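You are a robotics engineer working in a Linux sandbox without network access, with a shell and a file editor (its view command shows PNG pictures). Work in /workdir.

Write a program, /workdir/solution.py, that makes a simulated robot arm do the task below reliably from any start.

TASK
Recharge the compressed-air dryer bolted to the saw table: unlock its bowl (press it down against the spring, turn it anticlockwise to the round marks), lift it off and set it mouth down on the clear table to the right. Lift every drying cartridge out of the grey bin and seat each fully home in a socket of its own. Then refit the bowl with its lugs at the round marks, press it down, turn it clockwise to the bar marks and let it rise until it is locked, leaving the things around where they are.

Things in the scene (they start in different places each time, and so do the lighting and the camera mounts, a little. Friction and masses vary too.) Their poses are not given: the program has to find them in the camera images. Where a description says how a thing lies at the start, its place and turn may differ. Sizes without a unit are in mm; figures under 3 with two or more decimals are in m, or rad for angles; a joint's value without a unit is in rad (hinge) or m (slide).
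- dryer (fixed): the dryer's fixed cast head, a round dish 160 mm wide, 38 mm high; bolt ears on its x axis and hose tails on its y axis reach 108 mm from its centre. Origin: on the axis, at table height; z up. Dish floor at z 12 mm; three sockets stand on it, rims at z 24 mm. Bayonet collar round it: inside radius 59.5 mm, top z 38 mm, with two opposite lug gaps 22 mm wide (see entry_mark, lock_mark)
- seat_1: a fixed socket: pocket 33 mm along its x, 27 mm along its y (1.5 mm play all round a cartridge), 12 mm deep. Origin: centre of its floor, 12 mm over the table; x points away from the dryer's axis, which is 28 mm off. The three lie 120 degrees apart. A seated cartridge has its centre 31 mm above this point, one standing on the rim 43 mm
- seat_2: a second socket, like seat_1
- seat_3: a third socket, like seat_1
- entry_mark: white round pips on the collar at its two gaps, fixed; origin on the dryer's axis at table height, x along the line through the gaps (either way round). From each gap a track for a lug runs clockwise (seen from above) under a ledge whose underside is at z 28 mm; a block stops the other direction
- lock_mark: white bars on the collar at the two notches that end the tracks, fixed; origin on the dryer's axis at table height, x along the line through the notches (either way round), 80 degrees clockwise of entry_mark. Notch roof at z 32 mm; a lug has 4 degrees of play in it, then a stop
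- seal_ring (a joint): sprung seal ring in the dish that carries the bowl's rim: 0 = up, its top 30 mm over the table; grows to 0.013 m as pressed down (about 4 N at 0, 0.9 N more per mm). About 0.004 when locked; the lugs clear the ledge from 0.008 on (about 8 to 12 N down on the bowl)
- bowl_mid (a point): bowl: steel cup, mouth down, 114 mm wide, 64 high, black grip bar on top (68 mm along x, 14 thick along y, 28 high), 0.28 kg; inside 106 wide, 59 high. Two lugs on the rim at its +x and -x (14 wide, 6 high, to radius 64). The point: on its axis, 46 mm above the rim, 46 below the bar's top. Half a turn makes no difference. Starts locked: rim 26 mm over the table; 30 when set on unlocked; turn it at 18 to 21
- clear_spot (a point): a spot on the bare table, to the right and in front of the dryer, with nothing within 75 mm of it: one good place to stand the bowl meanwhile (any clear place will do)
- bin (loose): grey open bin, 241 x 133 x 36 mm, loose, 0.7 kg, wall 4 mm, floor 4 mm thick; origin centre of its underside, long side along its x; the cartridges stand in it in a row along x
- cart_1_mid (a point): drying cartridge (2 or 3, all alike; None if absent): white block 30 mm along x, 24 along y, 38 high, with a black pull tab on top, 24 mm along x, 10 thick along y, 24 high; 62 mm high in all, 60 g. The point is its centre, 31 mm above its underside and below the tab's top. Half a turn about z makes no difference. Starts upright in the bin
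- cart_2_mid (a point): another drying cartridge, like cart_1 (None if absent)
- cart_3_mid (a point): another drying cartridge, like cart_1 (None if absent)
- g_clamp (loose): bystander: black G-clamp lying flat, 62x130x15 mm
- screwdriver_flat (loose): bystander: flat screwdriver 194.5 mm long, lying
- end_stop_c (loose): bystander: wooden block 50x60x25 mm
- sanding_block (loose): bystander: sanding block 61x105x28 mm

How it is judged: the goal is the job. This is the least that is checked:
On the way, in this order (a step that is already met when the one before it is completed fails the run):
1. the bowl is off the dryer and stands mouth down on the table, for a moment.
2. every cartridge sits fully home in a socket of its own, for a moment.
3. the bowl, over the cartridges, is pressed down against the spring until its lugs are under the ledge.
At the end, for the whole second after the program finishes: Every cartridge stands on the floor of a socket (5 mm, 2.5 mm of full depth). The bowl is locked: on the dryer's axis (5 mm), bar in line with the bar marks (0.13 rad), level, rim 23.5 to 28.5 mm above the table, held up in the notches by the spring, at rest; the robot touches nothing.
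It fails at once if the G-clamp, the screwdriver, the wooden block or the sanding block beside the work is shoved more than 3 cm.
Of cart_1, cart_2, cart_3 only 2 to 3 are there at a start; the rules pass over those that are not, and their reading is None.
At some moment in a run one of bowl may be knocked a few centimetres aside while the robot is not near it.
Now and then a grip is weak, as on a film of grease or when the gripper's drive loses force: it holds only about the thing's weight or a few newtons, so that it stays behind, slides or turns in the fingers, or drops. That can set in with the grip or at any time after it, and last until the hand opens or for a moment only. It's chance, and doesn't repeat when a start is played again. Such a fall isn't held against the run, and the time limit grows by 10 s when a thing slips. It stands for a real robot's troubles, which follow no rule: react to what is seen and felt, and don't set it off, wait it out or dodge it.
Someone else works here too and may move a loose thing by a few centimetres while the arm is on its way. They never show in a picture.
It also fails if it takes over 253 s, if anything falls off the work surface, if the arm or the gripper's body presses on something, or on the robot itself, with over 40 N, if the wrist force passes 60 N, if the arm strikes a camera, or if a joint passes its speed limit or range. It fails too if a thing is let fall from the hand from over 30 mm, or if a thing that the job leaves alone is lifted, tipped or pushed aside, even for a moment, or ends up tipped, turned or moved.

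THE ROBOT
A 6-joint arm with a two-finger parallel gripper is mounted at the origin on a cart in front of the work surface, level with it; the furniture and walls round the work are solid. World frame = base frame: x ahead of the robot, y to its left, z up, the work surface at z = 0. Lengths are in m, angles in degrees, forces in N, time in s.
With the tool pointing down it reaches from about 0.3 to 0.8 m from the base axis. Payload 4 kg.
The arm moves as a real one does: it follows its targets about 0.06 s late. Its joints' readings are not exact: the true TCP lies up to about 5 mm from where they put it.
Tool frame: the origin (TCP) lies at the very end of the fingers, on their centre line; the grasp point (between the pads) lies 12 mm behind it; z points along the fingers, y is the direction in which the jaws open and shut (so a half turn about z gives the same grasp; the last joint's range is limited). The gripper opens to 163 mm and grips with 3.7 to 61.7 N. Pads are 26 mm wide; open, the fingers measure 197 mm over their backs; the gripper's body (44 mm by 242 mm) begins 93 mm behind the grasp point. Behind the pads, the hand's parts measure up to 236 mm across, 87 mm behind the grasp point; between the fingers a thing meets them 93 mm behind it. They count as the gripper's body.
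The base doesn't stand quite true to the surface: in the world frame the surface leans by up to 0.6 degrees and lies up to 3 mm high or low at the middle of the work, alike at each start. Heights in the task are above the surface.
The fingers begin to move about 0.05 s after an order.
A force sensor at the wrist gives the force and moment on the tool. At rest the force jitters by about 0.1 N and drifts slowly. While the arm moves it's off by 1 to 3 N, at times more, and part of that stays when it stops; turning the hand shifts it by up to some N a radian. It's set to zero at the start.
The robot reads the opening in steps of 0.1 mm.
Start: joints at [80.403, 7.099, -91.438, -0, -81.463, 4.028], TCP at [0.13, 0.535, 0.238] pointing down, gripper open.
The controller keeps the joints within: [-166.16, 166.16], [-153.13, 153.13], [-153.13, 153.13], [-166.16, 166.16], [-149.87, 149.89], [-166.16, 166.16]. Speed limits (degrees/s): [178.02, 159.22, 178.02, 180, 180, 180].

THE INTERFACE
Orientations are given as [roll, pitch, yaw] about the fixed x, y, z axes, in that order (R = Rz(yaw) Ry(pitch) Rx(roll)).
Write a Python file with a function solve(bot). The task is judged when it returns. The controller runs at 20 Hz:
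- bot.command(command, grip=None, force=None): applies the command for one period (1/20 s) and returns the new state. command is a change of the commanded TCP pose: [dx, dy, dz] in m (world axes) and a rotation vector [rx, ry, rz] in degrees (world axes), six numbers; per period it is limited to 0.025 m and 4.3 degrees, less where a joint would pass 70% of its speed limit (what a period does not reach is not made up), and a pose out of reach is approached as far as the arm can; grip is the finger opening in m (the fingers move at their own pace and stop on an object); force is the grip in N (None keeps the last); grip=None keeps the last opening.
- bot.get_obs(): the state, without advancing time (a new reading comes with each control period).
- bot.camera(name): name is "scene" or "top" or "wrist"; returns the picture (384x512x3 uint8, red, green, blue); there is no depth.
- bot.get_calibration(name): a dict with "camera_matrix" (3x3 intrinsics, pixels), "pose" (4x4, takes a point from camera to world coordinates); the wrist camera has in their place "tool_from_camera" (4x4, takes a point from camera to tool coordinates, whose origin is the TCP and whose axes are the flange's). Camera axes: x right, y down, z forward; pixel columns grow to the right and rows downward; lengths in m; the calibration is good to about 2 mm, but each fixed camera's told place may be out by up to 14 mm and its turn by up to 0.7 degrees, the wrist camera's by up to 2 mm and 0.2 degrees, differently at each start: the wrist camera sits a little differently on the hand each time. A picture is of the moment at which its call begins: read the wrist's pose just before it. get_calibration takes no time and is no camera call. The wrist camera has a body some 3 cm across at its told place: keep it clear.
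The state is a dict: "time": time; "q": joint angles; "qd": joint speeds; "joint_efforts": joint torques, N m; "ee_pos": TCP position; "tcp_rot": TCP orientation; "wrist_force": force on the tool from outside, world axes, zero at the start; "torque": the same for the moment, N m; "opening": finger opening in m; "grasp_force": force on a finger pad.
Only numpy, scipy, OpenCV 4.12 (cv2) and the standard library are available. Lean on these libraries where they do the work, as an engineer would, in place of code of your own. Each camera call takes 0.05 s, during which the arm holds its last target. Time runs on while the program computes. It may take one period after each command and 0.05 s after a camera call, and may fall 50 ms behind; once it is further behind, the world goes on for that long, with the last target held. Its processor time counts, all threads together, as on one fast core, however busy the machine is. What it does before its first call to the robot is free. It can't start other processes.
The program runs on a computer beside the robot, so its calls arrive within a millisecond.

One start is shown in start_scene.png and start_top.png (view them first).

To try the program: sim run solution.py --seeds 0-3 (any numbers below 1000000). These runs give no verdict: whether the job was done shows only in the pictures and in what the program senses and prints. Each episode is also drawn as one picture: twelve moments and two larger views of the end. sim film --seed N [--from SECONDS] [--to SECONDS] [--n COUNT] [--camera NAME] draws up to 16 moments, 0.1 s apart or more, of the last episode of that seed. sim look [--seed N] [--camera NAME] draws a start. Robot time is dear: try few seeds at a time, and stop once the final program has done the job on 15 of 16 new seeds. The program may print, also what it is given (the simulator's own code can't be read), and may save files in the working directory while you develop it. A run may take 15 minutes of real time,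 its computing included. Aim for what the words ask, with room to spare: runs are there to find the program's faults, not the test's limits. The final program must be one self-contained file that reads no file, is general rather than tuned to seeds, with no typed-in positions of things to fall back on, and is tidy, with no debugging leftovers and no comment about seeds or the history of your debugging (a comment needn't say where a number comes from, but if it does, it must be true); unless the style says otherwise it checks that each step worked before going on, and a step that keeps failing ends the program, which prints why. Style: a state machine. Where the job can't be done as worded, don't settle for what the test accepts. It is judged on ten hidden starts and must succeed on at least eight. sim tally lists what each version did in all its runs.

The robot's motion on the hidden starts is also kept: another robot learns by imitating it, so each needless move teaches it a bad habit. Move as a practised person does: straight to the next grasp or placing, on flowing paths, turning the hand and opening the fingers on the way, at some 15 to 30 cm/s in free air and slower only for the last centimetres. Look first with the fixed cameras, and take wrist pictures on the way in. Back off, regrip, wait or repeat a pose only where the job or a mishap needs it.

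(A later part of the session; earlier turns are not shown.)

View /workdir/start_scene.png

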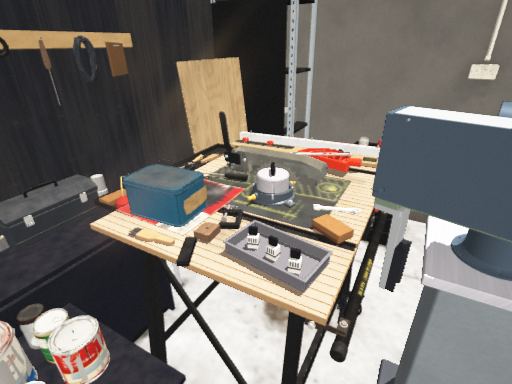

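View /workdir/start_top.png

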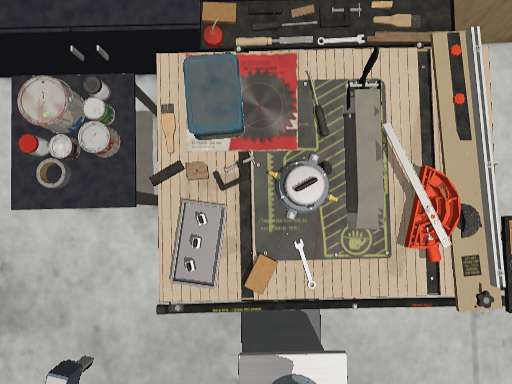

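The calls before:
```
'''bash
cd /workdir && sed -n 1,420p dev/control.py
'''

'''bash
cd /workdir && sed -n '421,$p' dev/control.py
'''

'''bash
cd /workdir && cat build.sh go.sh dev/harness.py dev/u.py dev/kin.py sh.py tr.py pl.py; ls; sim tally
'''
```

```text


# ---------------------------------------------------------------- the arm

PERIOD = 0.05
CRUISE = 0.28
FLIP = np.diag([1.0, -1.0, -1.0, 1.0])    # hand frame (z up the fingers) <-> tool frame
SENSOR_LEVER = 0.245                      # from the force sensor to a thing in the fingers
COLLISION_FORCE = 42.0


class Mishap(Exception):
    """A step didn't work out."""


def capped(vector, limit):
    return vector * min(1.0, limit / max(length(vector), 1e-12))


class Follower:
    """A set point that heads for its goal with limited speed and acceleration."""

    def __init__(self, position, speed, acceleration):
        self.speed, self.acceleration = speed, acceleration
        self.stop_at(position)

    def stop_at(self, position):
        self.position = np.array(position, float, ndmin=1)
        self.goal = self.position.copy()
        self.velocity = np.zeros_like(self.position)

    def brake(self):
        self.goal = self.position + self.velocity * (0.09 + length(self.velocity) / (2 * self.acceleration))

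    def remaining(self):
        return length(self.goal - self.position)

    def advance(self, dt):
        way, ease = self.goal - self.position, 0.09 * self.acceleration
        speed = min(self.speed, np.sqrt(2 * self.acceleration * length(way) + ease ** 2) - ease)
        change = way * speed / max(length(way), 1e-9) - self.velocity
        self.velocity = self.velocity + capped(change, 1.4 * self.acceleration * dt)
        self.position = self.position + self.velocity * dt


class Arm:
    """Moves the hand by followers (across, up, turn, tilt) and watches the grip and the forces."""

    def __init__(self, bot):
        self.bot = bot
        self.loads = deque(maxlen=5)
        self.read(bot.get_obs())
        self.across = Follower(self.pose[:2, 3], CRUISE, 0.6)
        self.up = Follower(self.height, CRUISE, 0.65)
        self.turn = Follower(yaw_of(self.pose), 75.0, 200.0)
        self.tilt = Follower((0, 0), 35.0, 80.0)
        self.followers = self.across, self.up, self.turn, self.tilt
        self.sent = self.set_point()
        self.bias = np.zeros(2)       # steady part of the trim that makes up for joint friction
        self.owed = 0                 # half periods that the path is behind after a picture
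        self.yielding = False         # whether the hand gives way to sideways forces
        self.unloaded = np.zeros(4)   # the moment and the upward force just before the last touch
        self.jaws = self.grip_force = None
        self.held_width = None        # set while the fingers should be holding something
        self.slackened = False        # whether this grip has at some time lost its force

    def read(self, state):
        self.state = state
        tool = np.eye(4)
        tool[:3, :3] = Rotation.from_euler("xyz", state["tcp_rot"], degrees=True).as_matrix()
        self.pose = moved_to(tool, state["ee_pos"]) @ FLIP
        self.place, self.height = self.pose[:3, 3], self.pose[2, 3]
        self.opening, self.push = state["opening"], state["wrist_force"][2]
        self.loads.append([*state["torque"], self.push])

    def set_point(self):
        return frame([*self.across.position, *self.up.position], self.turn.position[0], self.tilt.position)

    def trim(self):
        """Sideways correction: gives way to forces when yielding, else holds the hand on its goal."""
        if self.yielding:
            moment = self.state["torque"] - self.unloaded[:3]
            force = np.array([-moment[1], moment[0]]) / SENSOR_LEVER
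            self.across.goal = self.across.goal + capped(force - capped(force, 2.5), 8.0) * 0.04 * MM
        elif self.across.remaining() < 0.8 * MM:
            miss = capped(self.across.goal - self.place[:2], 1.5 * MM)
            outward = self.place[:2] / length(self.place[:2])
            self.bias = capped(self.bias + 0.04 * miss, MM)
            return self.bias + 1.2 * miss - 0.85 * outward * (miss @ outward)
        return self.bias

    def step(self, lead=0):
        """One control period; lead is in half periods."""
        trim = self.trim()
        for follower in self.followers * (2 + lead + self.owed):
            follower.advance(PERIOD / 2)
        self.owed = 0
        target = self.set_point()
        shift = capped(target[:3, 3] + [*trim, 0] - self.sent[:3, 3], 0.024)
        turn = capped(Rotation.from_matrix(target[:3, :3] @ self.sent[:3, :3].T).as_rotvec(degrees=True), 4.25)
        swing = np.degrees(np.cross(self.place, shift)[2] / length(self.place[:2]) ** 2)
        turn[2] = np.clip(turn[2], swing - 5.8, swing + 5.8)    # the last joint also undoes the base's swing
        self.sent[:3, 3] += shift
        self.sent[:3, :3] = Rotation.from_rotvec(turn, degrees=True).as_matrix() @ self.sent[:3, :3]
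        force = length(self.state["wrist_force"])
        self.read(self.bot.command([*shift, *turn], grip=self.jaws, force=self.grip_force))
        if self.held_width:
            self.slackened |= self.state["grasp_force"] < 8.0
            if self.opening < 0.6 * self.held_width:
                self.held_width = None
                raise Mishap("it slipped out of the fingers")
        if length(self.state["wrist_force"]) > COLLISION_FORCE >= force:
            self.across.stop_at(self.place[:2])
            self.up.stop_at(self.height + MM)
            raise Mishap("the hand ran into something")

    def picture(self, camera):
        """A picture, taken at self.pose; the period it costs is made up either side of it."""
        self.step(lead=1)
        self.read(self.bot.get_obs())
        self.owed = 1
        return self.bot.camera(camera)

    def brake(self):
        self.yielding = False
        for follower in self.followers:
            follower.brake()

    def settle(self):
        while self.across.remaining() + self.up.remaining() > MM or self.turning() > 0.5:
            self.step()
        self.step()

    def turning(self):
        return self.turn.remaining() + self.tilt.remaining()

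    def yaw_for(self, angle):
        """Of the hand's two turns for a grasp, the nearer one that suits the last joint."""
        midway = np.degrees(np.arctan2(self.place[1], self.place[0])) / 2
        return nearest_turn(angle, np.clip(self.turn.goal[0], midway - 25, midway + 25))

    def aim(self, pose):
        """Head for a pose's place and turn, not its height; returns how far there is to go."""
        self.across.goal, self.tilt.goal, self.turn.goal[0] = pose[:2, 3].copy(), tilt_of(pose), yaw_of(pose)
        return self.across.remaining() + 0.6 * MM * self.turning()

    def steer(self, pose, hover, clearance):
        """Head for a pose, clearance above it on the way, curving down to hover above it."""
        off = self.aim(pose)
        over = np.clip(self.up.position[0] - pose[2, 3], clearance, clearance + 0.12 * off)
        self.up.goal[0], self.up.speed = pose[2, 3] + min(over, hover + 0.3 * np.sqrt(off)), CRUISE
        return off

    def travel(self, pose, hover, clearance, within=3 * MM):
        while self.steer(pose, hover, clearance) > within:
            self.step()

    def rise(self, clear, towards):
        """Go straight up to the clear height, still heading for the other on return."""
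        self.up.goal[0], self.up.speed = max(towards, clear + 3 * MM, self.up.position[0]), CRUISE
        while self.up.position[0] < clear:
            self.step()

    def lower(self, limit, slow_from, creep, touch=2.5, narrow=None, gently=-1.0):
        """Go down to the limit, creeping from slow_from on; returns the height of a touch, or None.

        narrow is a height that the hand passes only when well on its line, and below the height
        gently it goes slowly enough to meet something hard.
        """
        felt, waited = [], 0
        self.unloaded = np.median(self.loads, axis=0)
        self.up.goal[0] = limit - 6 * MM
        while self.height > limit + 0.5 * MM:
            fastest = 0.035 if self.held_width and self.slackened else 0.11
            self.up.speed = min(fastest, np.sqrt(creep ** 2 + 0.4 * max(self.up.position[0] - slow_from, 0)))
            if self.height < gently:
                self.up.speed = 0.012
            if narrow and 0 < self.height - narrow < 4 * MM and waited < 25:
                if gap(self.across.goal, self.place) > 0.9 * MM:
                    self.up.speed, waited = 0.004, waited + 1
            before = self.height
            self.step()
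            creeping, push = self.height < slow_from + 2 * MM, self.push - self.unloaded[3]
            felt = felt + [(before + self.height) / 2] if push > (touch if creeping else 6.0) else []
            if len(felt) > 1 or push > touch + 5.0 or self.up.remaining() < 0.1 * MM:
                self.up.stop_at(self.height)
                return felt[0] if felt else self.height
            if not creeping and not felt:
                self.unloaded = np.median(self.loads, axis=0)
        self.up.stop_at(self.height - 0.5 * MM)
        return None

    def close(self, width, force, tolerance=3 * MM):
        """Shut the fingers on a thing of a known width; a grip without force is taken afresh."""
        for _ in range(3):
            self.jaws, self.grip_force, still = 0.0, force, 0
            while still < 5:
                before = self.opening
                self.step()
                still = still + 1 if before - self.opening < 0.2 * MM else 0
                if self.state["grasp_force"] > 0.8 * force and abs(self.opening - width) < tolerance:
                    self.held_width, self.slackened = self.opening, False
                    return
            if abs(self.opening - width) > tolerance:
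                raise Mishap(f"the fingers shut to {self.opening / MM:.0f} mm, not {width / MM:.0f} mm")
            self.release(self.opening + 0.012, ease=0.0)
        raise Mishap("the grip has no force")

    def release(self, opening, ease=1.5 * MM):
        """Open the fingers, easing up so that their tips don't drag the thing along."""
        self.held_width, self.jaws, self.yielding = None, opening, False
        self.up.stop_at(self.height + ease)
        enough = min(self.opening + 6 * MM, opening - MM)
        for _ in range(12):
            if self.opening > enough:
                break
            self.step()


# ---------------------------------------------------------------- the job

CUP_HEIGHT, BAR_TOP, BAR_WIDTH = 0.064, 0.092, 0.014
RIM_TURNING, RIM_LOCKED, RIM_LOOSE, COLLAR_TOP = 0.0193, 0.026, 0.030, 0.038
SEAL_FORCE, BOWL_WEIGHT = 13.5, 2.7       # the first with the rim at RIM_TURNING
TAB_TOP, TAB_WIDTH, TAB_GRASP = 0.062, 0.010, 0.043
SOCKET_RADIUS, SOCKET_FLOOR, SOCKET_RIM, BIN_FLOOR = 0.028, 0.012, 0.024, 0.004
OVER_CARTRIDGES = 0.088
BOWL_JAWS, TAB_JAWS = 0.038, 0.034
TURNING_GRIP, CARRYING_GRIP, TAB_GRIP = 40.0, 22.0, 15.0
MAX_MISHAPS = 6
TIME_LIMIT = 245.0


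class Job:
    """The state machine. A state is a method that does one step, checks it and returns the next:

    survey > grip_on_dryer > unlock > park_bowl > choose > (take_cartridge > seat_cartridge >
    choose, for each) > take_bowl > refit_bowl > lock > check_lock.

    A Mishap leads through recover() to find_bowl, or to find_cartridge, from where a toppled
    cartridge is stood up again by fetch_cartridge and put_in_bin.
    """

    def __init__(self, bot):
        self.bot, self.arm = bot, Arm(bot)
        self.wrist_shift = None           # of the wrist camera from its told place, in the hand
        self.top_shift = np.zeros(3)      # of the top camera from its told place
        self.dryer = None                 # origin on the table, x towards a round mark
        self.table = None                 # height of the table at the dryer, by touch
        self.socket_turn = None           # from the round marks to the first socket
        self.bowl = self.bin = None       # poses
        self.spot = None                  # where the bowl waits
        self.cartridge = None             # pose of the one being fetched
        self.held, self.slid = None, False    # pose in the hand of what it holds; has it slid?
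        self.waiting = []                 # poses of the cartridges that stand in the bin
        self.strays = []                  # places to look for cartridges that don't
        self.seated = set()               # numbers of the filled sockets
        self.expected = self.proven = 2   # how many cartridges were seen, and seen from close by
        self.recharged = False
        self.retries = 0                  # of bringing the held thing home
        self.mishaps = Counter()

    def run(self):
        state = self.survey
        while state:
            name = state.__name__
            note("> " + name)  # DEV
            try:
                state = state()
            except Mishap as mishap:
                self.mishaps[name] += 1
                print(f"{self.arm.state['time']:.1f} s, {name}: {mishap}")
                if self.mishaps[name] >= MAX_MISHAPS:
                    print(f"Stopped: {name} keeps failing ({mishap}).")
                    return
                state = self.recover(state)
            if state and self.arm.state["time"] > TIME_LIMIT:
                print(f"Stopped before {state.__name__}: the time is up.")
                return
        print(f"Done: {len(self.seated)} cartridges seated, bowl locked.")

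    def recover(self, failed):
        """The state to go to after a mishap. Nothing is let go in the air."""
        arm = self.arm
        arm.brake()
        self.retries += 1
        if arm.held_width and failed == self.seat_cartridge:
            return failed if self.retries < 4 else self.put_in_bin
        if arm.held_width and failed == self.refit_bowl:
            return failed if self.retries < 2 else self.park_bowl
        if arm.held_width and failed in (self.park_bowl, self.put_in_bin):
            return failed
        if failed in (self.park_bowl, self.refit_bowl):
            self.bowl = frame(arm.place)
        if failed in (self.seat_cartridge, self.put_in_bin):
            self.strays.append(arm.place)
        elif failed in (self.take_cartridge, self.fetch_cartridge):
            self.strays.append(middle(self.cartridge))
        elif failed not in (self.survey, self.choose, self.find_cartridge):
            return self.find_bowl
        return failed if failed in (self.survey, self.choose) else self.find_cartridge

    # ------------------------------------------------------------ looking

    def look_top(self):
        calibration = self.bot.get_calibration("top")
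        return View(self.arm.picture("top"), calibration["camera_matrix"], frame(self.top_shift) @ calibration["pose"])

    def look_wrist(self):
        rgb = self.arm.picture("wrist")
        if self.wrist_shift is None:
            self.calibrate_wrist(rgb)
        return self.wrist_view(rgb, self.arm.pose)

    def wrist_view(self, rgb, hand):
        """The wrist camera's view for a pose of the hand, with the fingers masked."""
        calibration = self.bot.get_calibration("wrist")
        shift = frame() if self.wrist_shift is None else frame(self.wrist_shift)
        view = View(rgb, calibration["camera_matrix"], hand @ shift @ FLIP @ calibration["tool_from_camera"])
        view.hide(fingers(self.arm.opening), hand)
        view.hidden[345:] = 1
        return view

    def calibrate_wrist(self, rgb):
        """Find how the camera really sits on the hand from the outer edges of the pads."""
        view, opening = self.wrist_view(rgb, frame()), self.arm.opening
        view.hidden[:] = 0
        view.hide([Part(block((26, opening / MM + 5, 57), (0, 0, 29)), 0)], frame())
        match = fit([view], pads(opening), frame(), (3, 3, 3, 0.01, 0.01, 0.01), (8, 4, 2))
        note("pads", match)  # DEV
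        if match.score > 0.6:
            self.wrist_shift = -match.pose[:3, 3]

    def in_sight(self, shape, pose):
        """Whether the wrist camera has a free view of a thing's handle."""
        view = self.wrist_view(np.zeros((384, 512, 3), np.uint8), self.arm.set_point())
        return view.shows(apply(pose, shape[0].points)).mean() > 0.9

    def home_in(self, goal, look, hover, clearance, ready=lambda: True):
        """Fly to goal() while look(view) corrects it: once on the way in, once on arrival."""
        arm, early, last_looks = self.arm, [0.09, 0.03], 0
        while True:
            before = goal()
            off = arm.steer(before, hover, clearance)
            if off < 3 * MM:
                if look(self.look_wrist()) and gap(goal()[:3, 3], before[:3, 3]) < 4 * MM:
                    arm.aim(goal())
                    return
                early, last_looks = [], last_looks + 1
                if last_looks > 2:
                    raise Mishap("the wrist camera doesn't find it where it should be")
            elif early and off < early[0] and ready():
                early = [] if look(self.look_wrist()) else early[1:]
            else:
                arm.step()

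    def two_views(self, place, height):
        """Let go, go up and take two wrist pictures of a place, a few centimetres apart."""
        arm = self.arm
        arm.release(max(arm.opening, BOWL_JAWS))
        arm.rise(self.bowl_top() + 0.01 if gap(arm.place, self.bowl[:3, 3]) < 0.1 else 0.09, height)
        yaw, views = arm.yaw_for(arm.turn.goal[0]), []
        outward = place[:2] / length(place[:2])
        centre = outward * np.clip(length(place[:2]), REACH[0] + 0.06, REACH[1] - 0.08)
        side = heading(yaw + 90)[:2]
        side *= np.copysign(1, side @ (arm.place[:2] - centre))
        for offset in (0.01, -0.055):
            arm.aim(frame((*(centre + offset * side), height), yaw))
            arm.up.goal[0], arm.jaws = height, 0.15
            arm.settle()
            views.append(self.look_wrist())
        return views

    def see_dryer(self, view):
        """Refine the dryer's pose from its marks and its sockets."""
        for number in self.seated:
            view.hide(CARTRIDGE, self.socket(number))
        match = fit([view], MARKS + turned(SOCKETS, self.socket_turn), self.dryer, (1.5, 1.5, 0.2, *LEVEL, 0.3), (5, 2))
        note("dryer", match, self.dryer)  # DEV
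        if match.score > 0.45:
            self.dryer = frame((*match.pose[:2, 3], self.table), yaw_of(match.pose))
        return match.score > 0.45

    def see_sockets(self, view, shrink):
        """Find how the empty sockets are turned."""
        rough = slide(view, SOCKETS, [self.dryer @ frame(yaw=turn) for turn in range(0, 120, 10)], 0.004, shrink)[0]
        match = best_fit(view, SOCKETS, [rough], (2, 2, 0.2, *LEVEL, 5), (3, 2))
        note("sockets", match, None, round(rough.score, 2))  # DEV
        if match.score:
            self.socket_turn = nearest_turn(yaw_of(match.pose) - yaw_of(self.dryer), self.socket_turn or 0, 120)

    def see_held(self, view, shape):
        """Update where a thing sits between the pads, and mask it in the view."""
        pose, slid = in_fingers(self.wrist_view(view.rgb, frame()), shape, self.held)
        note("held", Match(slid, pose), self.held)  # DEV
        self.held = frame(pose[:3, 3] * (1, 0, 1), 0, (0, tilt_of(pose)[1]))
        self.slid |= slid
        view.hide(shape, self.arm.pose @ self.held)

    # ------------------------------------------------------------ places

    def socket(self, number):
        """Pose of a cartridge that is home in a socket."""
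        return self.dryer @ frame(yaw=self.socket_turn + 120 * number) @ frame((SOCKET_RADIUS, 0, SOCKET_FLOOR))

    def is_home(self, pose, number):
        socket = self.socket(number)
        return (gap(middle(pose), middle(socket)) < 4 * MM and abs(pose[2, 3] - socket[2, 3]) < 5 * MM
                and lean_of(pose) < 6 and abs(nearest_turn(yaw_of(pose) - yaw_of(socket), 0)) < 10)

    def ground(self, point):
        """Height of what a fallen cartridge would lie on."""
        if gap(point, self.dryer[:3, 3]) < 0.08:
            return self.table + SOCKET_RIM
        return self.table + (BIN_FLOOR if in_bin(self.bin, point) else 0)

    def bowl_top(self):
        return min(self.bowl[2, 3], RIM_LOOSE) + BAR_TOP

    def hand_for(self, xyz, yaw):
```

```text
        """The hand's pose that has the held thing upright at a place."""
        return frame(xyz, yaw) @ np.linalg.inv(self.held)

    def hand_height(self, height):
        """The hand's height with the held thing upright, so far over the table at the dryer."""
        return self.hand_for((0, 0, self.table + height), 0)[2, 3]

    def lift(self, shape, clear, towards):
        """Raise the held thing until its lowest point is so far over the table."""
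        below = self.arm.height - apply(self.arm.pose @ self.held, np.vstack([part.points for part in shape]))[:, 2].min()
        self.arm.rise(self.table + clear + below, self.table + towards + below)

    def round_the_front(self, start, end, height, yaw):
        """Start the bowl on its way between dryer and table: the saw's guard is to their right."""
        x, y, _ = self.dryer[:3, 3] - self.spot
        corner = np.array([min(start[0], end[0], self.spot[0]) + 0.22 * x, self.spot[1] + 0.8 * y, self.table + height])
        if gap(start, end) > 0.1:
            self.arm.travel(self.hand_for(corner, yaw), 0, 0, 0.07)

    def take_hold(self, pose, width, force):
        """Grip an upright thing; the pads centre it."""
        self.arm.close(width, force)
        self.held = frame(apply(np.linalg.inv(self.arm.pose), pose[:3, 3]) * (1, 0, 1))
        self.slid, self.retries = False, 0

    # ------------------------------------------------------------ states: the bowl

    def survey(self):
        view = self.look_top()
        bowl = survey(view, BOWL, RIM_LOCKED, range(0, 180, 15))
        box = survey(blueness(view), BIN, 0.0, range(0, 180, 6))
        if bowl.score < 0.4 or box.score < 0.25:
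            raise Mishap("the top camera doesn't show the dryer and the bin")
        self.bowl, self.bin = bowl.pose, box.pose
        self.expected = max(2, len(cartridges_in_bin(view, self.bin)))
        self.spot, room = free_spot(view, self.bowl[:3, 3] * (1, 1, 0))
        note("survey", bowl, None, self.expected, self.spot, room)  # DEV
        if room < 0.065:
            raise Mishap("there is no clear place for the bowl")
        return self.grip_on_dryer

    def see_marks(self, view, lock_yaw):
        """Place the dryer by the marks round the locked bowl."""
        view.hide(BOWL, self.bowl)
        guess = frame(self.bowl[:3, 3] - (0, 0, RIM_LOCKED), lock_yaw + LOCK_TURN)
        rough = slide(view, MARKS, [guess @ frame(yaw=turn) for turn in (0, -2, 2, -4, 4)], 0.002, 1)
        match = fit([view], MARKS, rough[0].pose, (1, 1, 0.5, *LEVEL, 4), (3, 2), guess) if rough[0].score else NO_MATCH
        note("marks", match, guess)  # DEV
        if match.score > 0.4:
            self.dryer = frame(match.pose[:3, 3], yaw_of(match.pose))

    def grip_on_dryer(self):
        """Come down on the bowl until the fingertips feel it give. The first time, this fixes the dryer."""
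        arm, first, from_top = self.arm, self.table is None, self.bowl[:3, 3].copy()
        arm.jaws = BOWL_JAWS
        yaw = nearest_turn(yaw_of(self.bowl), (0 if first else yaw_of(self.dryer)) - LOCK_TURN / 2)

        def goal():
            return frame(self.bowl[:3, 3], nearest_turn(yaw_of(self.bowl), yaw))

        def look(view):
            match = track(view, BOWL, self.bowl, 0.06, 3.0)
            note("bowl", match, self.bowl)  # DEV
            if match.score:
                self.bowl = match.pose
                if first:
                    self.see_marks(view, yaw_of(goal()))
            return match.score > 0 and self.dryer is not None

        self.home_in(goal, look, BAR_TOP + 0.01, BAR_TOP + 0.05, lambda: self.in_sight(BOWL, self.bowl))
        lid = self.bowl[2, 3] + CUP_HEIGHT
        touched = arm.lower(lid - 6 * MM, lid + 2 * MM, 0.02)
        if not touched or touched > lid + 8 * MM:
            raise Mishap("the fingertips didn't feel the bowl's top")
        if first:
            self.table = self.dryer[2, 3] = touched - CUP_HEIGHT - RIM_LOCKED
            self.top_shift = (self.bowl[:3, 3] - from_top) * (1, 1, 0)
            self.bin = frame(self.top_shift) @ self.bin
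            self.spot = self.spot + self.top_shift + (0, 0, self.table)
            note("table", None, None, self.table, self.bowl[2, 3] - RIM_LOCKED)  # DEV
        self.take_hold(self.bowl, BAR_WIDTH, TURNING_GRIP)
        self.held[2, 3] = -CUP_HEIGHT
        arm.unloaded[3] -= BOWL_WEIGHT
        return self.lock if self.recharged else self.unlock

    def press_and_turn(self, yaw):
        """Press the held bowl down until its lugs are under the ledge, and turn it there."""
        arm, low = self.arm, self.hand_height(RIM_TURNING)
        lowest = self.table + RIM_TURNING + CUP_HEIGHT    # with the fingertips slid down onto the cup
        arm.yielding, arm.grip_force = True, TURNING_GRIP
        arm.up.goal[0], arm.up.speed = lowest - 6 * MM, 0.025
        while arm.height > lowest + MM:
            seal = arm.push - arm.unloaded[3]
            if arm.height < low + MM and seal > SEAL_FORCE - 2:
                break
            if seal > SEAL_FORCE + 9 or arm.up.remaining() < 0.1 * MM:
                self.recharged = False
                raise Mishap("the bowl doesn't go down")
            arm.step()
        low = arm.height - 0.8 * MM
        note("pressed", None, None, low - lowest, arm.push - arm.unloaded[3])  # DEV
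        arm.up.stop_at(low - 1.5 * MM)
        arm.turn.goal[0] = yaw
        for _ in range(50):
            if arm.push - arm.unloaded[3] < SEAL_FORCE - 3:
                low = max(lowest, low - 0.3 * MM)
            arm.up.goal[0] -= 0.2 * (arm.height - np.clip(arm.height, low - 0.6 * MM, low + 0.6 * MM))
            arm.step()
            if abs(arm.state["torque"][2] - arm.unloaded[2]) > 1.6 or arm.opening > BAR_WIDTH + 1.5 * MM:
                break
            if abs(yaw_of(arm.pose) - yaw) < 1.2:
                return
        raise Mishap("the bowl doesn't turn with the hand")

    def let_rise(self, rim, speed, complaint):
        """Let the spring lift the held bowl to a height of its rim."""
        arm = self.arm
        arm.up.goal[0], arm.up.speed = self.hand_height(rim + 0.02), speed
        while arm.height < self.hand_height(rim):
            arm.step()
            if arm.push - arm.unloaded[3] < -10:
                arm.up.stop_at(arm.height - MM)
                raise Mishap(complaint)

    def unlock(self):
        if abs(self.arm.turn.goal[0] - yaw_of(self.dryer)) > 2:
            self.press_and_turn(yaw_of(self.dryer))
        self.let_rise(RIM_LOOSE, 0.05, "the lugs are caught under the ledge")
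        self.arm.yielding = False
        return self.park_bowl

    def park_bowl(self):
        arm = self.arm
        arm.grip_force, self.recharged = CARRYING_GRIP, False
        clear = OVER_CARTRIDGES if self.seated else COLLAR_TOP + 0.016
        self.lift(BOWL, clear - 0.012, clear)
        yaw = nearest_turn(yaw_of(self.dryer), arm.turn.goal[0])
        self.round_the_front(arm.place, self.spot, clear, yaw)
        while arm.steer(self.hand_for(self.spot, yaw), 0.012, clear) > 0.012:
            arm.step()
        self.see_held(self.look_wrist(), BOWL)
        goal = self.hand_for(self.spot, yaw)
        arm.travel(goal, 0.012, clear, 4 * MM)
        touched = arm.lower(goal[2, 3] - 0.012, goal[2, 3] + 2.5 * MM, 0.011, touch=2.0)
        if touched and touched > goal[2, 3] + 0.02:
            raise Mishap("something is in the way of the bowl")
        self.bowl = frame(apply(arm.pose, self.held[:3, 3]), yaw)
        note("parked", Match(1, self.bowl), None, arm.push)  # DEV
        arm.release(BOWL_JAWS)
        if not touched or abs(touched - goal[2, 3]) > 3.5 * MM:
            raise Mishap("the bowl didn't meet the table as it should")
        if self.seated:
            self.strays.append(self.dryer[:3, 3])
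            return self.find_cartridge
        arm.rise(arm.height, self.table + BAR_TOP + 0.04)
        return self.choose

    def take_bowl(self):
        """Take the bowl from the table, or from wherever it has fallen."""
        arm, left_at = self.arm, self.bowl
        standing = lean_of(self.bowl) < 1 and self.bowl[2, 3] < self.table + 8 * MM
        arm.jaws = BOWL_JAWS + lean_of(self.bowl) * MM
        yaw = nearest_turn(yaw_of(self.bowl), yaw_of(self.dryer) if standing else arm.turn.goal[0])
        yaw = yaw if abs(yaw) < 135 else nearest_turn(yaw, 0)

        def goal():
            return frame(apply(self.bowl, (0, 0, CUP_HEIGHT)), nearest_turn(yaw_of(self.bowl), yaw), tilt_of(self.bowl))

        def look(view):
            if standing:
                match = track(view, BOWL, moved_to(self.bowl, (*self.bowl[:2, 3], left_at[2, 3])), 0.09, 0.7)
            else:
                match = fit([view], BOWL, self.bowl, (3, 3, 2, 1, 1, 2))
            note("bowl", match, self.bowl)  # DEV
            self.bowl = match.pose if match.score > 0.5 else self.bowl
            return match.score > 0.5

        self.home_in(goal, look, 0.038 + lean_of(self.bowl) * 0.5 * MM, 0.085, lambda: self.in_sight(BOWL, self.bowl))
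        grasp = goal()[2, 3] + (3 * MM if standing else 6 * MM)
        touched = arm.lower(grasp, grasp + 2 * MM, 0.02, touch=4.0)
        if touched and touched > grasp + 8 * MM:
            raise Mishap("the fingers met the bar")
        self.take_hold(self.bowl, BAR_WIDTH, CARRYING_GRIP)
        near_dryer = gap(self.bowl[:3, 3], self.dryer[:3, 3]) < 0.14
        return self.refit_bowl if self.recharged and not near_dryer else self.park_bowl

    def refit_bowl(self):
        arm = self.arm
        away = gap(arm.place, self.dryer[:3, 3]) > 0.17
        self.lift(BOWL, 0.014 if away else OVER_CARTRIDGES - 0.01, OVER_CARTRIDGES)
        self.round_the_front(arm.place, self.dryer[:3, 3], OVER_CARTRIDGES, yaw_of(self.dryer))

        def look(view):
            self.see_held(view, BOWL)
            self.see_dryer(view)
            return True

        self.home_in(lambda: self.hand_for(self.dryer[:3, 3], yaw_of(self.dryer)), look, 0.05, OVER_CARTRIDGES)
        collar, seal = self.hand_height(COLLAR_TOP), self.hand_height(RIM_LOOSE)
        touched = arm.lower(seal - 8 * MM, collar + 4 * MM, 0.02, narrow=collar + 1.5 * MM)
        note("seal", None, None, touched and touched - seal)  # DEV
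        if touched and touched > seal + 4 * MM:
            raise Mishap("the bowl met the collar")
        if not touched or self.slid or arm.slackened or abs(self.held[0, 3]) > 2 * MM:
            self.bowl = self.dryer @ frame((0, 0, RIM_LOOSE))
            arm.release(BOWL_JAWS)
            arm.rise(self.bowl_top(), self.bowl_top() + 0.01)
            return self.grip_on_dryer
        self.held[2, 3] = min(self.table + RIM_LOOSE - touched, -CUP_HEIGHT)
        return self.lock

    def lock(self):
        self.press_and_turn(yaw_of(self.dryer) - LOCK_TURN)
        self.bowl = self.dryer @ frame((0, 0, RIM_LOCKED), -LOCK_TURN)
        self.let_rise(RIM_LOCKED - 2 * MM, 0.025, "the lugs don't rise into the notches")
        self.arm.release(BOWL_JAWS)
        return self.check_lock

    def is_locked(self, pose):
        return (gap(pose[:3, 3], self.dryer[:3, 3]) < 4 * MM and abs(pose[2, 3] - self.table - RIM_LOCKED) < 3 * MM
                and abs(nearest_turn(yaw_of(pose) - yaw_of(self.dryer) + LOCK_TURN, 0)) < 4.5)

    def check_lock(self):
        arm, top = self.arm, self.bowl_top()
        arm.rise(top + 0.015, top + 0.04)
        match = track(self.look_wrist(), BOWL, self.bowl, 0.02, 3.0)
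        note("locked", match, self.bowl)  # DEV
        if not match.score or not self.is_locked(match.pose):
            raise Mishap("the bowl doesn't look locked")
        arm.settle()
        return None

    def find_bowl(self):
        """Look where the bowl has got to, and carry on from there."""
        tried = self.mishaps["find_bowl"]
        places = [self.bowl[:3, 3], self.spot, (self.bowl if self.dryer is None else self.dryer)[:3, 3]]
        place = places[tried % 3]
        match = fallen_bowl(self.two_views(place, 0.24), place)
        note("found", match)  # DEV
        if not match.score:
            raise Mishap("the bowl isn't to be seen mouth down")
        level = lean_of(match.pose) < 3
        self.bowl = frame(match.pose[:3, 3], yaw_of(match.pose)) if level else match.pose
        if self.table is None:
            return self.grip_on_dryer
        if level and self.recharged and self.is_locked(self.bowl):
            return None
        rim = self.bowl[2, 3] - self.table
        if lean_of(match.pose) < 4 and gap(self.bowl[:3, 3], self.dryer[:3, 3]) < 6 * MM and rim < COLLAR_TOP - 3 * MM:
            self.bowl = frame(match.pose[:3, 3], yaw_of(match.pose))
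            return self.grip_on_dryer
        if level and rim < 6 * MM and gap(self.bowl[:3, 3], self.spot) < 0.03 and not self.seated:
            return self.choose
        return self.take_bowl

    # ------------------------------------------------------------ states: the cartridges

    def choose(self):
        """Look from above for the next cartridge while the hand leaves what it has let go."""
        arm = self.arm
        if gap(arm.place, self.bin[:3, 3]) > 0.17 and len(self.seated) < 3:
            self.see_bin(self.look_top())
        arm.rise(self.bowl_top() + 2 * MM if gap(arm.place, self.bowl[:3, 3]) < 0.1 else 0, arm.up.goal[0])
        if self.waiting and len(self.seated) < 3:
            self.waiting.sort(key=lambda pose: gap(pose[:3, 3], arm.place))
            self.cartridge = self.waiting.pop(0)
            return self.take_cartridge
        if len(self.seated) < self.expected:
            return self.find_cartridge
        self.recharged = True
        return self.take_bowl

    def see_bin(self, view):
        """Update the bin and its cartridges from above; those the hand may hide are kept."""
        tinted = blueness(view)
        rough = slide(tinted, BIN, [self.bin @ frame(yaw=turn) for turn in range(-18, 19, 6)], 0.06)
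        box = best_fit(tinted, BIN, rough[:1], (20, 20, 0.1, *LEVEL, 20), (4, 2))
        self.bin = box.pose if box.score > 0.25 else self.bin
        found = [moved_to(match.pose, (*match.pose[:2, 3], self.table + BIN_FLOOR))
                 for match in cartridges_in_bin(view, self.bin)]
        note("bin", box, None, [round(m.score, 2) for m in cartridges_in_bin(view, self.bin)])  # DEV
        found = [pose for pose in found if all(gap(pose[:3, 3], place) > 0.03 for place in self.strays)]
        unseen = [pose for pose in self.waiting if all(gap(pose[:3, 3], other[:3, 3]) > 0.04 for other in found)]
        self.waiting = (found + unseen)[:max(self.expected - len(self.seated) - len(self.strays), 0)]
        if self.socket_turn is None:
            self.arm.step()
            self.see_sockets(view, 0.7)

    def take_cartridge(self):
        arm, floor, views = self.arm, self.cartridge[2, 3], []
        arm.jaws = TAB_JAWS

        def look(view):
            views.append(view)
            match = track(view, CARTRIDGE, moved_to(self.cartridge, (*self.cartridge[:2, 3], floor)), 0.07, 3.0)
            note("cartridge", match, self.cartridge)  # DEV
            self.cartridge = match.pose if match.score else self.cartridge
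            return match.score > 0

        self.home_in(lambda: frame(self.cartridge[:3, 3], arm.yaw_for(yaw_of(self.cartridge))), look,
                     TAB_TOP + 0.012, 0.135, lambda: self.in_sight(CARTRIDGE, self.cartridge))
        grasp = self.cartridge[2, 3] + TAB_GRASP
        touched = arm.lower(grasp + MM, grasp + 2 * MM, 0.03, touch=6.0)
        if touched and touched > grasp + 8 * MM:
            raise Mishap("the fingers met something")
        self.take_hold(self.cartridge, TAB_WIDTH, TAB_GRIP)
        self.waiting = [pose for pose in self.waiting if gap(pose[:3, 3], self.cartridge[:3, 3]) > 0.025]
        self.proven = max(self.proven, len(self.seated) + 1)
        if self.expected < 3 and not self.seated:
            self.count_cartridges(views[0])
        return self.seat_cartridge

    def count_cartridges(self, view):
        """Check the top camera's count against a wrist picture of the bin."""
        floor = frame((*self.bin[:2, 3], self.table + BIN_FLOOR))
        found = distinct(list(upright_at_spots(view, CARTRIDGE, floor, 0.11, 3.0)))
        count = sum(match.score > 0.65 and in_bin(self.bin, match.pose[:3, 3]) for match in found)
        note("count", None, None, count)  # DEV
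        self.expected = min(3, max(self.expected, count))

    def seat_cartridge(self):
        arm = self.arm
        low = (arm.pose @ self.held)[2, 3] - self.table
        among = self.seated and SOCKET_RADIUS + 0.008 < gap(arm.place, self.dryer[:3, 3]) < 0.1
        self.lift(CARTRIDGE, OVER_CARTRIDGES - 0.01 if among else max(low + 0.02, 0.03), OVER_CARTRIDGES)
        number = min(set(range(3)) - self.seated,
                     key=lambda k: abs(arm.yaw_for(yaw_of(self.socket(k))) - arm.turn.goal[0]))
        nudge = 1.3 * MM * heading(120 * self.retries) if self.retries > 1 else 0

        def goal():
            socket = self.socket(number)
            return self.hand_for(socket[:3, 3] + nudge, arm.yaw_for(yaw_of(socket)))

        def look(view):
            self.see_held(view, CARTRIDGE)
            if not self.seated and not sockets_checked:
                self.see_sockets(view, 2)
                sockets_checked.append(True)
            return self.see_dryer(view)

        sockets_checked = []
        self.home_in(goal, look, 0.042 - SOCKET_FLOOR, OVER_CARTRIDGES - SOCKET_FLOOR)
        floor, rim = self.hand_height(SOCKET_FLOOR), self.hand_height(SOCKET_RIM)
        touched = arm.lower(floor - 8 * MM, rim + 5 * MM, 0.024, narrow=rim + 1.5 * MM, gently=floor + 2.5 * MM)
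        note("seat", None, None, touched and touched - floor, arm.place[:2] - goal()[:2, 3], arm.state["wrist_force"])  # DEV
        if touched and touched > floor + 6 * MM:
            raise Mishap("the cartridge met the socket's rim")
        arm.release(TAB_JAWS)
        arm.rise(self.table + SOCKET_FLOOR + TAB_TOP, self.table + 0.135)
        match = track(self.look_wrist(), CARTRIDGE, self.socket(number), 0.02, 6.0)
        note("seated", match, self.socket(number))  # DEV
        if not match.score or not self.is_home(match.pose, number):
            raise Mishap("the cartridge doesn't look seated")
        self.seated.add(number)
        return self.choose

    def find_cartridge(self):
        """Look for a cartridge that isn't where it should be, and see how it lies."""
        dryer, box = self.dryer[:3, 3], self.bin[:3, 3]
        sweep = [box, dryer, (box + dryer) / 2 - (0.08, 0, 0), (box + dryer) / 2 + (0.1, 0, 0), dryer + (0, -0.1, 0)]
        place = self.strays.pop() if self.strays else sweep[self.mishaps["find_cartridge"] % len(sweep)]
        views = self.two_views(place, 0.19)
        if gap(place, dryer) < 0.1:
            self.inspect_sockets(views)
        if len(self.seated) + len(self.waiting) >= self.expected and gap(place, dryer) < 0.1:
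            return self.choose
        for view in views:
            for number in self.seated:
                view.hide(CARTRIDGE, self.socket(number))
        for match in fallen_cartridges(views, place, self.ground):
            pose, upright = match.pose, lean_of(match.pose) < 7
            if upright and any(gap(pose[:3, 3], other[:3, 3]) < 0.02 for other in self.waiting):
                continue
            home = [number for number in range(3) if self.is_home(pose, number)]
            if home:
                self.seated.update(home)
                return self.choose
            self.proven = max(self.proven, len(self.seated) + 1)
            self.cartridge = frame(pose[:3, 3], yaw_of(pose)) if upright else pose
            if upright:
                return self.take_cartridge
            if self.waiting and gap(middle(pose), dryer) > 0.1:
                self.strays.append(middle(pose))
                return self.choose
            return self.fetch_cartridge
        if self.waiting:
            return self.choose
        if self.mishaps["find_cartridge"] and len(self.seated) >= self.proven and not self.strays:
            self.expected = len(self.seated)
            return self.choose
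        raise Mishap("a cartridge is missing")

    def inspect_sockets(self, views):
        """See afresh which sockets have a cartridge home."""
        fits = [fit(views, any_shade(CARTRIDGE), self.socket(number), (2, 2, 5, 3, 3, 3)) for number in range(3)]
        for match in fits: note("inspect", match)  # DEV
        self.seated = {number for number, match in enumerate(fits)
                       if believable(views[0], CARTRIDGE, match) and self.is_home(match.pose, number)}

    def obstacles(self):
        """Points on top of the known things that the fingers could land on."""
        def top(xs, ys, z):
            return np.array([(x, y, z) for x in xs for y in ys]) * MM

        block_top = np.vstack([top(range(-15, 16, 5), range(-12, 13, 6), 38), top(range(-12, 13, 6), (-5, 5), 62)])
        walls = np.vstack([top(range(-120, 121, 5), (-66, -62, 62, 66), 36), top((-120, -116, 116, 120), range(-65, 66, 5), 36)])
        dish = lathe([(r, 24) for r in (12, 24, 36, 46)] + [(52, 30), (60, 38), (70, 38), (80, 38)], sides=72)
        others = self.waiting + [self.socket(number) for number in self.seated]
        return np.vstack([apply(moved_to(self.bin, (*self.bin[:2, 3], self.table)), walls), apply(self.dryer, dish)]
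                         + [apply(pose, block_top) for pose in others])

    def grasps_from_above(self):
        """Ways to grip the toppled cartridge with the hand upright, the deepest grip first."""
        pose, obstacles, grasps = self.cartridge, self.obstacles(), []
        points = apply(pose, np.vstack([part.points for part in CARTRIDGE]))
        ways = [(0, at, 0.03, 0.012) for at in (0.012, 0.02, 0.028)] + [(1, at, 0.024, 0.015) for at in (0.012, 0.02, 0.028)]
        ways += [(0, 0.052, 0.024, 0.005), (1, 0.052, 0.01, 0.012), (2, 0.031, 0.062, 0.005)]
        for axis, at, width, above in ways:
            jaw, centre = pose[:3, axis], apply(pose, (0, 0, at))
            if abs(jaw[2]) > 0.72:
                continue
            opening = width + 2 * above * abs(jaw[2]) + 0.012
            for sideways in (0, -0.005, 0.005):
                hand = frame(centre, self.arm.yaw_for(np.degrees(np.arctan2(jaw[1], jaw[0])) - 90)) @ frame((sideways, 0, 0))
                x, y, _ = np.abs(apply(np.linalg.inv(hand), obstacles)).T
                under = (x < 0.0145) & (y > width / 2 - MM) & (y < opening / 2 + 0.019)
                landing = obstacles[under, 2].max(initial=points[:, 2].min()) + 3 * MM
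                hand[2, 3] = max(centre[2] - 0.009, landing)
                merit = min(centre[2] + above - hand[2, 3], 0.014) - 0.1 * abs(at - 0.022) - 0.1 * abs(sideways)
                grasps.append((merit - 0.008 * abs(jaw[2]) - 0.003 * (axis == 2), axis, hand, width, opening))
        return sorted(grasps, key=lambda grasp: -grasp[0])

    def lies_ready(self):
        """Whether the cartridge lies across the bin with room round it for a slanted hand."""
        local = np.linalg.inv(self.bin) @ self.cartridge
        x, y, _ = np.abs(middle(local))
        return (x < 0.075 and y < 0.018 and abs(local[1, 2]) > 0.87 and abs(local[2, 2]) < 0.12
                and not self.waiting and all(gap(middle(self.cartridge), place) > 0.06 for place in self.strays))

    def fetch_cartridge(self):
        """Grip a toppled cartridge: slanted if it lies ready to be stood up, else from above."""
        arm, pose = self.arm, self.cartridge
        if self.lies_ready():
            axis = int(abs(pose[2, 1]) < abs(pose[2, 0]))
            tab = np.degrees(np.arctan2(pose[1, 2], pose[0, 2]))
            yaw, width = nearest_turn(tab, 90), (0.03, 0.024)[axis]
            grasp_point = (*apply(pose, (0, 0, 0.024))[:2], middle(pose)[2] - (0.012, 0.015)[axis] + 0.022)
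            hand = frame(grasp_point, yaw, 45 * heading(tab + 90)[:2]) @ frame((0, 0, -0.012))
            opening = width + 0.018
        else:
            grasps = self.grasps_from_above()
            note("grasps", None, None, [(round(g[0] * 1000, 1), g[1]) for g in grasps[:6]])  # DEV
            _, axis, hand, width, opening = grasps[3 * self.mishaps["fetch_cartridge"] % len(grasps)]
        arm.jaws = opening
        arm.travel(hand, 0.06, 0.12, 1.5 * MM)
        touched = arm.lower(hand[2, 3], hand[2, 3] + 0.03, 0.018, touch=4.0)
        if touched and touched > middle(pose)[2] + 0.01:
            raise Mishap("the fingers can't get down beside the cartridge")
        arm.close(width, 25.0, 0.008)
        held = np.linalg.inv(arm.pose) @ pose
        centre, jaw = middle(held), held[:3, axis] * np.sign(held[1, axis])
        held[:3, :3] = Rotation.align_vectors([(0, 1, 0)], [jaw])[0].as_matrix() @ held[:3, :3]
        self.held = frame(centre * (1, axis == 2, 1)) @ moved_to(held, (0, 0, 0)) @ frame((0, 0, -0.025))
        return self.put_in_bin

    def put_in_bin(self):
        """Stand the held cartridge in the bin or, if the hand can't tilt so far, lay it across it."""
        arm, axis = self.arm, self.held[:3, 2]
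        self.lift(CARTRIDGE, OVER_CARTRIDGES - 0.01 if gap(arm.place, self.dryer[:3, 3]) < 0.14 else 0.04, OVER_CARTRIDGES)
        lean, end_on = np.degrees(np.arctan2(axis[0], axis[2])), abs(axis[1]) > 0.7
        stands = abs(lean) < 52 and not end_on
        pitch = 0 if end_on else np.clip((0 if stands else np.copysign(90, lean)) - lean, -52, 52)
        yaw = arm.yaw_for(yaw_of(self.bin)) if end_on else nearest_turn(yaw_of(self.bin) + 90, 90)
        hand = frame(yaw=yaw) @ frame(tilt=(0, pitch))
        taken = [pose[:3, 3] for pose in self.waiting] + self.strays
        place = max((apply(self.bin, (x, 0, 0)) for x in np.linspace(-0.065, 0.065, 9)),
                    key=lambda spot: min([0.08] + [gap(spot, other) for other in taken]) - 0.05 * gap(spot, self.bin[:3, 3]))
        lowest = apply(hand @ self.held, np.vstack([part.points for part in CARTRIDGE]))[:, 2].min()
        hand[:3, 3] = *(place - middle(hand @ self.held))[:2], self.table + BIN_FLOOR - lowest
        arm.travel(hand, 0.03, OVER_CARTRIDGES, 2 * MM)
        touched = arm.lower(hand[2, 3] - 0.012, hand[2, 3] + 0.008, 0.014)
        if touched and touched > hand[2, 3] + 0.015:
            raise Mishap("something is in the way in the bin")
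        pose = arm.pose @ self.held
        note("put", Match(1, pose), None, touched and touched - hand[2, 3])  # DEV
        arm.release(arm.opening + 0.018)
        arm.rise(self.table + TAB_TOP + 0.02, self.table + 0.135)
        if stands:
            self.cartridge = frame((*pose[:2, 3], self.table + BIN_FLOOR), yaw_of(pose))
            return self.take_cartridge
        self.strays.append(middle(pose))
        return self.choose if self.waiting else self.find_cartridge


def solve(bot):
    Job(bot).run()
```

```text
cat dev/vision.py dev/control.py dev/harness.py $1 > trial.py
cat dev/vision.py dev/control.py | grep -v '# DEV$' > solution.py
sh build.sh $2; sim run trial.py --seeds $1 | tee out.txt
for k in $(grep -o 'key [0-9]*' out.txt | cut -c5-); do echo "== $k"; grep -E "${3:-.}" data/run_$k.txt; done


import pickle as _pickle, time as _time, os as _os, traceback as _tb
_B = [None]
def note(tag, match=None, ref=None, *extra):
    t = _B[0].get_obs()['time']
    s = '%5.2f #%d %s' % (t, len(_B[0].pics) - 1, tag)
    if match is not None:
        s += ' %.2f' % match.score
        if match.pose is not None:
            s += ' %s y%.1f' % ((match.pose[:3, 3] * 1000).round(1), yaw_of(match.pose))
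            if lean_of(match.pose) > .3: s += ' lean %.0f axis%s x%s' % (lean_of(match.pose), match.pose[:3, 2].round(2), match.pose[:3, 0].round(2))
            if ref is not None: s += ' d%s %.1f' % (((match.pose[:3, 3] - ref[:3, 3]) * 1000).round(1), nearest_turn(yaw_of(match.pose) - yaw_of(ref), 0))
    s += ' ' + ' '.join(str(np.round(e, 4)) if isinstance(e, (float, np.ndarray)) else str(e) for e in extra)
    _B[0].notes.append(s)
class _Bot:
    def __init__(s, b): s.b = b; s.log = []; s.pics = []; s.notes = []; s.job = None
    def get_obs(s): return s.b.get_obs()
    def get_calibration(s, n): return s.b.get_calibration(n)
    def command(s, c, grip=None, force=None):
        o = s.b.command(c, grip=grip, force=force); s.log.append((s.job.arm.set_point(), o, grip, force)); return o
    def camera(s, n):
        o = s.b.get_obs(); im = s.b.camera(n); s.pics.append(dict(cam=n, obs=o, img=im, cal=s.b.get_calibration(n))); return im
def solve(bot):
    np.set_printoptions(precision=4, suppress=True, linewidth=200)
    b = _B[0] = _Bot(bot); job = b.job = Job(b)
    key = '%04d' % (int(abs(bot.get_calibration('top')['pose'][0, 3]) * 1e7) % 10000)
    def dump():
        _pickle.dump(dict(log=b.log, pics=b.pics, notes=b.notes, shift=job.wrist_shift, top=job.top_shift, dryer=job.dryer, turn=job.socket_turn), open('data/run_%s.pkl' % key, 'wb'))
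        open('data/run_%s.txt' % key, 'w').write('\n'.join(b.notes) + '\n')
    print('key', key)
    import builtins
    def pr(*a): builtins.print(*a); b.notes.append('*** ' + ' '.join(map(str, a)))
    globals()['print'] = pr
    if 'inject' in globals(): inject(job, b)
    try: job.run()
    except Exception: builtins.print(_tb.format_exc())
    finally: dump()
import cv2,numpy as np,pickle
def ortho(img,K,T,z,x0,x1,y0,y1,res):
    xs=np.arange(x1,x0,-res); ys=np.arange(y1,y0,-res)
    X,Y=np.meshgrid(xs,ys,indexing='ij')
    P=np.stack([X,Y,np.full_like(X,z)],-1)
    c=(P-T[:3,3])@T[:3,:3]
    uv=(c@K.T); uv=(uv[...,:2]/uv[...,2:]).astype(np.float32)
    return cv2.remap(img,uv[...,0],uv[...,1],cv2.INTER_CUBIC)
def save(n,im): cv2.imwrite(n,im[...,::-1] if im.ndim==3 else im)
from scipy.spatial.transform import Rotation as Rot
np.set_printoptions(precision=4,suppress=True,linewidth=200)
def campose(p):
    if 'pose' in p['cal']: return p['cal']['pose']
    o=p['obs'];T=np.eye(4);T[:3,:3]=Rot.from_euler('xyz',o['tcp_rot'],degrees=True).as_matrix();T[:3,3]=o['ee_pos'];return T@p['cal']['tool_from_camera']
def bp(p,uv,z):
    T=campose(p)
    r=T[:3,:3]@np.linalg.inv(p['cal']['camera_matrix'])@np.r_[uv,1]; return T[:3,3]+r*(z-T[2,3])/r[2]
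def grid(ims,n):
    ims=list(ims)
    while len(ims)%n: ims.append(ims[0]*0)
    return np.vstack([np.hstack(ims[k:k+n]) for k in range(0,len(ims),n)])
import dev.vision as _V; _V.note=lambda *a:print("   ",a[0],show(a[1]) if a[1] is not None else "",*a[3:])
from dev.vision import *
FLIP=np.diag([1.,-1,-1,1])
def handpose(o):
    T=np.eye(4);T[:3,:3]=Rot.from_euler('xyz',o['tcp_rot'],degrees=True).as_matrix();T[:3,3]=o['ee_pos'];return T@FLIP
def mkview(p,off=(0,0,0),hide=True):
    if 'pose' in p['cal']: return View(p['img'],p['cal']['camera_matrix'],p['cal']['pose'])
    H=handpose(p['obs']); v=View(p['img'],p['cal']['camera_matrix'],H@frame(off)@FLIP@p['cal']['tool_from_camera'])
    if hide: v.hide(fingers(p['obs']['opening']),H); v.hidden[345:]=1
    return v
def padfit(p):
    v=View(p['img'],p['cal']['camera_matrix'],FLIP@p['cal']['tool_from_camera']); op=p['obs']['opening']
    v.hide([Part(block((26,op/MM+5,57),(0,0,28)),0)],frame())
    return fit([v],pads(op),frame(),(3,3,3,.01,.01,.01),(8,4,2)),v
def draw(v,shape,pose,z=3,half=100):
    im=cv2.resize(v.rgb,None,fx=z,fy=z,interpolation=cv2.INTER_CUBIC)
    im[cv2.resize(v.hidden,None,fx=z,fy=z,interpolation=0)>0,2]=160
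    if pose is None: return im[:2*half*z,:2*half*z]
    e=outline(v,shape,pose); uv=v.project(apply(pose,e.points)); m=find_edges(v,e,pose,2) if len(uv) else []
    for u,k in zip(uv,m): cv2.circle(im,tuple(np.round((u+.5)*z-.5).astype(int)),1,(0,255,0) if abs(k)<1 else (255,0,0),-1)
    c=np.clip(v.project(apply(pose,np.vstack([p.points for p in shape]).mean(0))).astype(int),half,[512-half,384-half])
    return im[(c[1]-half)*z:(c[1]+half)*z,(c[0]-half)*z:(c[0]+half)*z]
def show(m): return 'none' if m.pose is None else '%.2f %s yaw %.1f tilt %s'%(m.score,(m.pose[:3,3]*1000).round(1),yaw_of(m.pose),tilt_of(m.pose).round(1))
def plot(panels,name='v.png',W=1900,H=230):
    out=[]
    for title,t,ys in panels:
        im=np.full((H,W,3),255,np.uint8); lo=min(np.min(y) for y in ys); hi=max(np.max(y) for y in ys)+1e-9
        X=lambda x:50+(x-t[0])/(t[-1]-t[0])*(W-60); Y=lambda y:H-10-(y-lo)/(hi-lo)*(H-20)
        for k in range(int(t[0])+1,int(t[-1])+1): cv2.line(im,(int(X(k)),0),(int(X(k)),H),(225,225,225)); cv2.putText(im,str(k),(int(X(k)),H-2),0,.4,(0,0,0))
        cv2.line(im,(0,int(Y(0))),(W,int(Y(0))),(150,150,150))
        for y,c in zip(ys,[(0,0,255),(255,0,0),(0,150,0),(200,0,200)]): cv2.polylines(im,[np.c_[X(t),Y(np.array(y))].astype(np.int32)],False,c,1,cv2.LINE_AA)
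        cv2.putText(im,'%.3g %s'%(hi,title),(0,14),0,.5,(0,0,0)); cv2.putText(im,'%.3g'%lo,(0,H-8),0,.5,(0,0,0)); cv2.line(im,(0,H-1),(W,H-1),(0,0,0)); out.append(im)
    save(name,np.vstack(out))
from dev.u import *
from scipy.optimize import least_squares
def fk(q,p):
    # p: d1,a1,a2,a3,d4,d6,lat,sign bits fixed
    d1,a1,a2,a3,d4,d6,lat,lat2,a5=p; q=np.radians(q)
    def T(ax,a,t): M=np.eye(4); M[:3,:3]=Rot.from_rotvec(np.array(ax)*a).as_matrix(); M[:3,3]=t; return M
    return T([0,0,1],q[0],[0,0,0])@T([0,SG[0],0],q[1],[a1,lat,d1])@T([0,SG[1],0],q[2],[0,0,a2])@T([0,0,SG[2]],q[3],[a3,0,0])@T([0,SG[3],0],q[4],[0,0,d4])@T([0,0,1],q[5],[a5,lat2,0])@T([0,0,1],np.pi,[0,0,d6])
SG=[1,-1,1,-1]
import sys
from dev.u import *
out=[]
for a in sys.argv[1:]:
    k,ids=a.split(':'); d=pickle.load(open(f'data/run_{k}.pkl','rb'))
    for i in ids.split(','):
        im=d['pics'][int(i)]['img'].copy(); cv2.putText(im,f"{k} #{i} {d['pics'][int(i)]['obs']['time']:.1f}",(5,15),0,.5,(255,0,0)); out.append(im)
save('v2.png',grid(out,4))
import sys
from dev.u import *
d=pickle.load(open(f'data/run_{sys.argv[1]}.pkl','rb')); a,b=float(sys.argv[2]),float(sys.argv[3]); st=int(sys.argv[4]) if len(sys.argv)>4 else 1
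prev=None
for sp,o,g,f in d['log'][::st]:
    v=0 if prev is None else (o['ee_pos']-prev['ee_pos'])/(o['time']-prev['time']); prev=o
    if a<=o['time']<=b: print('%.2f'%o['time'],(o['ee_pos']*1000).round(1),'err',(1000*(o['ee_pos']-sp[:3,3])).round(1),'v',np.round(v*1000),'yaw %.1f'%o['tcp_rot'][2],'F',o['wrist_force'].round(1),o['torque'].round(2),'op %.1f'%(o['opening']*1000),round(o['grasp_force'],1))
import sys
from dev.u import *
d=pickle.load(open(f'data/run_{sys.argv[1]}.pkl','rb')); L=d['log']
if len(sys.argv)>2: L=[l for l in L if float(sys.argv[2])<=l[1]['time']<=float(sys.argv[3])]
t=np.array([l[1]['time'] for l in L]); p=np.array([l[1]['ee_pos'] for l in L])*1000; sp=np.array([l[0][:3,3] for l in L])*1000
F=np.array([l[1]['wrist_force'] for l in L]); M=np.array([l[1]['torque'] for l in L]); v=np.gradient(p,t,axis=0)
plot([('z',t,[p[:,2]]),('speed,vz,yawrate',t,[np.linalg.norm(v,axis=1),v[:,2],np.gradient(np.unwrap([l[1]['tcp_rot'][2] for l in L],period=360),t)]),('err x,y',t,list(np.clip(p-sp,-3,3).T[:2])),('F',t,list(F.T)),('M',t,list(M.T)),('open,gf',t,[np.clip([l[1]['opening']*1000 for l in L],0,50),[l[1]['grasp_force'] for l in L]])])
build.sh
data
dev
go.sh
m.py
m2.py
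out.txt
pics
pl.py
probe0.py
probe1.py
probe2.py
sh.py
solution.py
start_scene.png
start_top.png
t_top.py
tr.py
trial.py
v.png
v2.png
version 1, probe0.py: 2 runs, on seeds 0-1; peak wrist force 0 N, highest fall 0 mm, largest shift of a thing to be left alone 0 mm
version 2, probe1.py: 1 runs, on seeds 0; peak wrist force 1 N, highest fall 0 mm, largest shift of a thing to be left alone 0 mm
version 3, probe2.py: 1 runs, on seeds 0; peak wrist force 43 N, highest fall 0 mm, largest shift of a thing to be left alone 0 mm
version 4, trial.py: 1 runs, on seeds 0; peak wrist force 14 N, highest fall 0 mm, largest shift of a thing to be left alone 0 mm
version 5, trial.py: 1 runs, on seeds 0; peak wrist force 24 N, highest fall 0 mm, largest shift of a thing to be left alone 0 mm
version 6, trial.py: 4 runs, on seeds 1-4; peak wrist force 19 N, highest fall 0 mm, largest shift of a thing to be left alone 0 mm
version 7, trial.py: 4 runs, on seeds 5-8; peak wrist force 23 N, highest fall 0 mm, largest shift of a thing to be left alone 2 mm
The program as it stands hasn't run.
```

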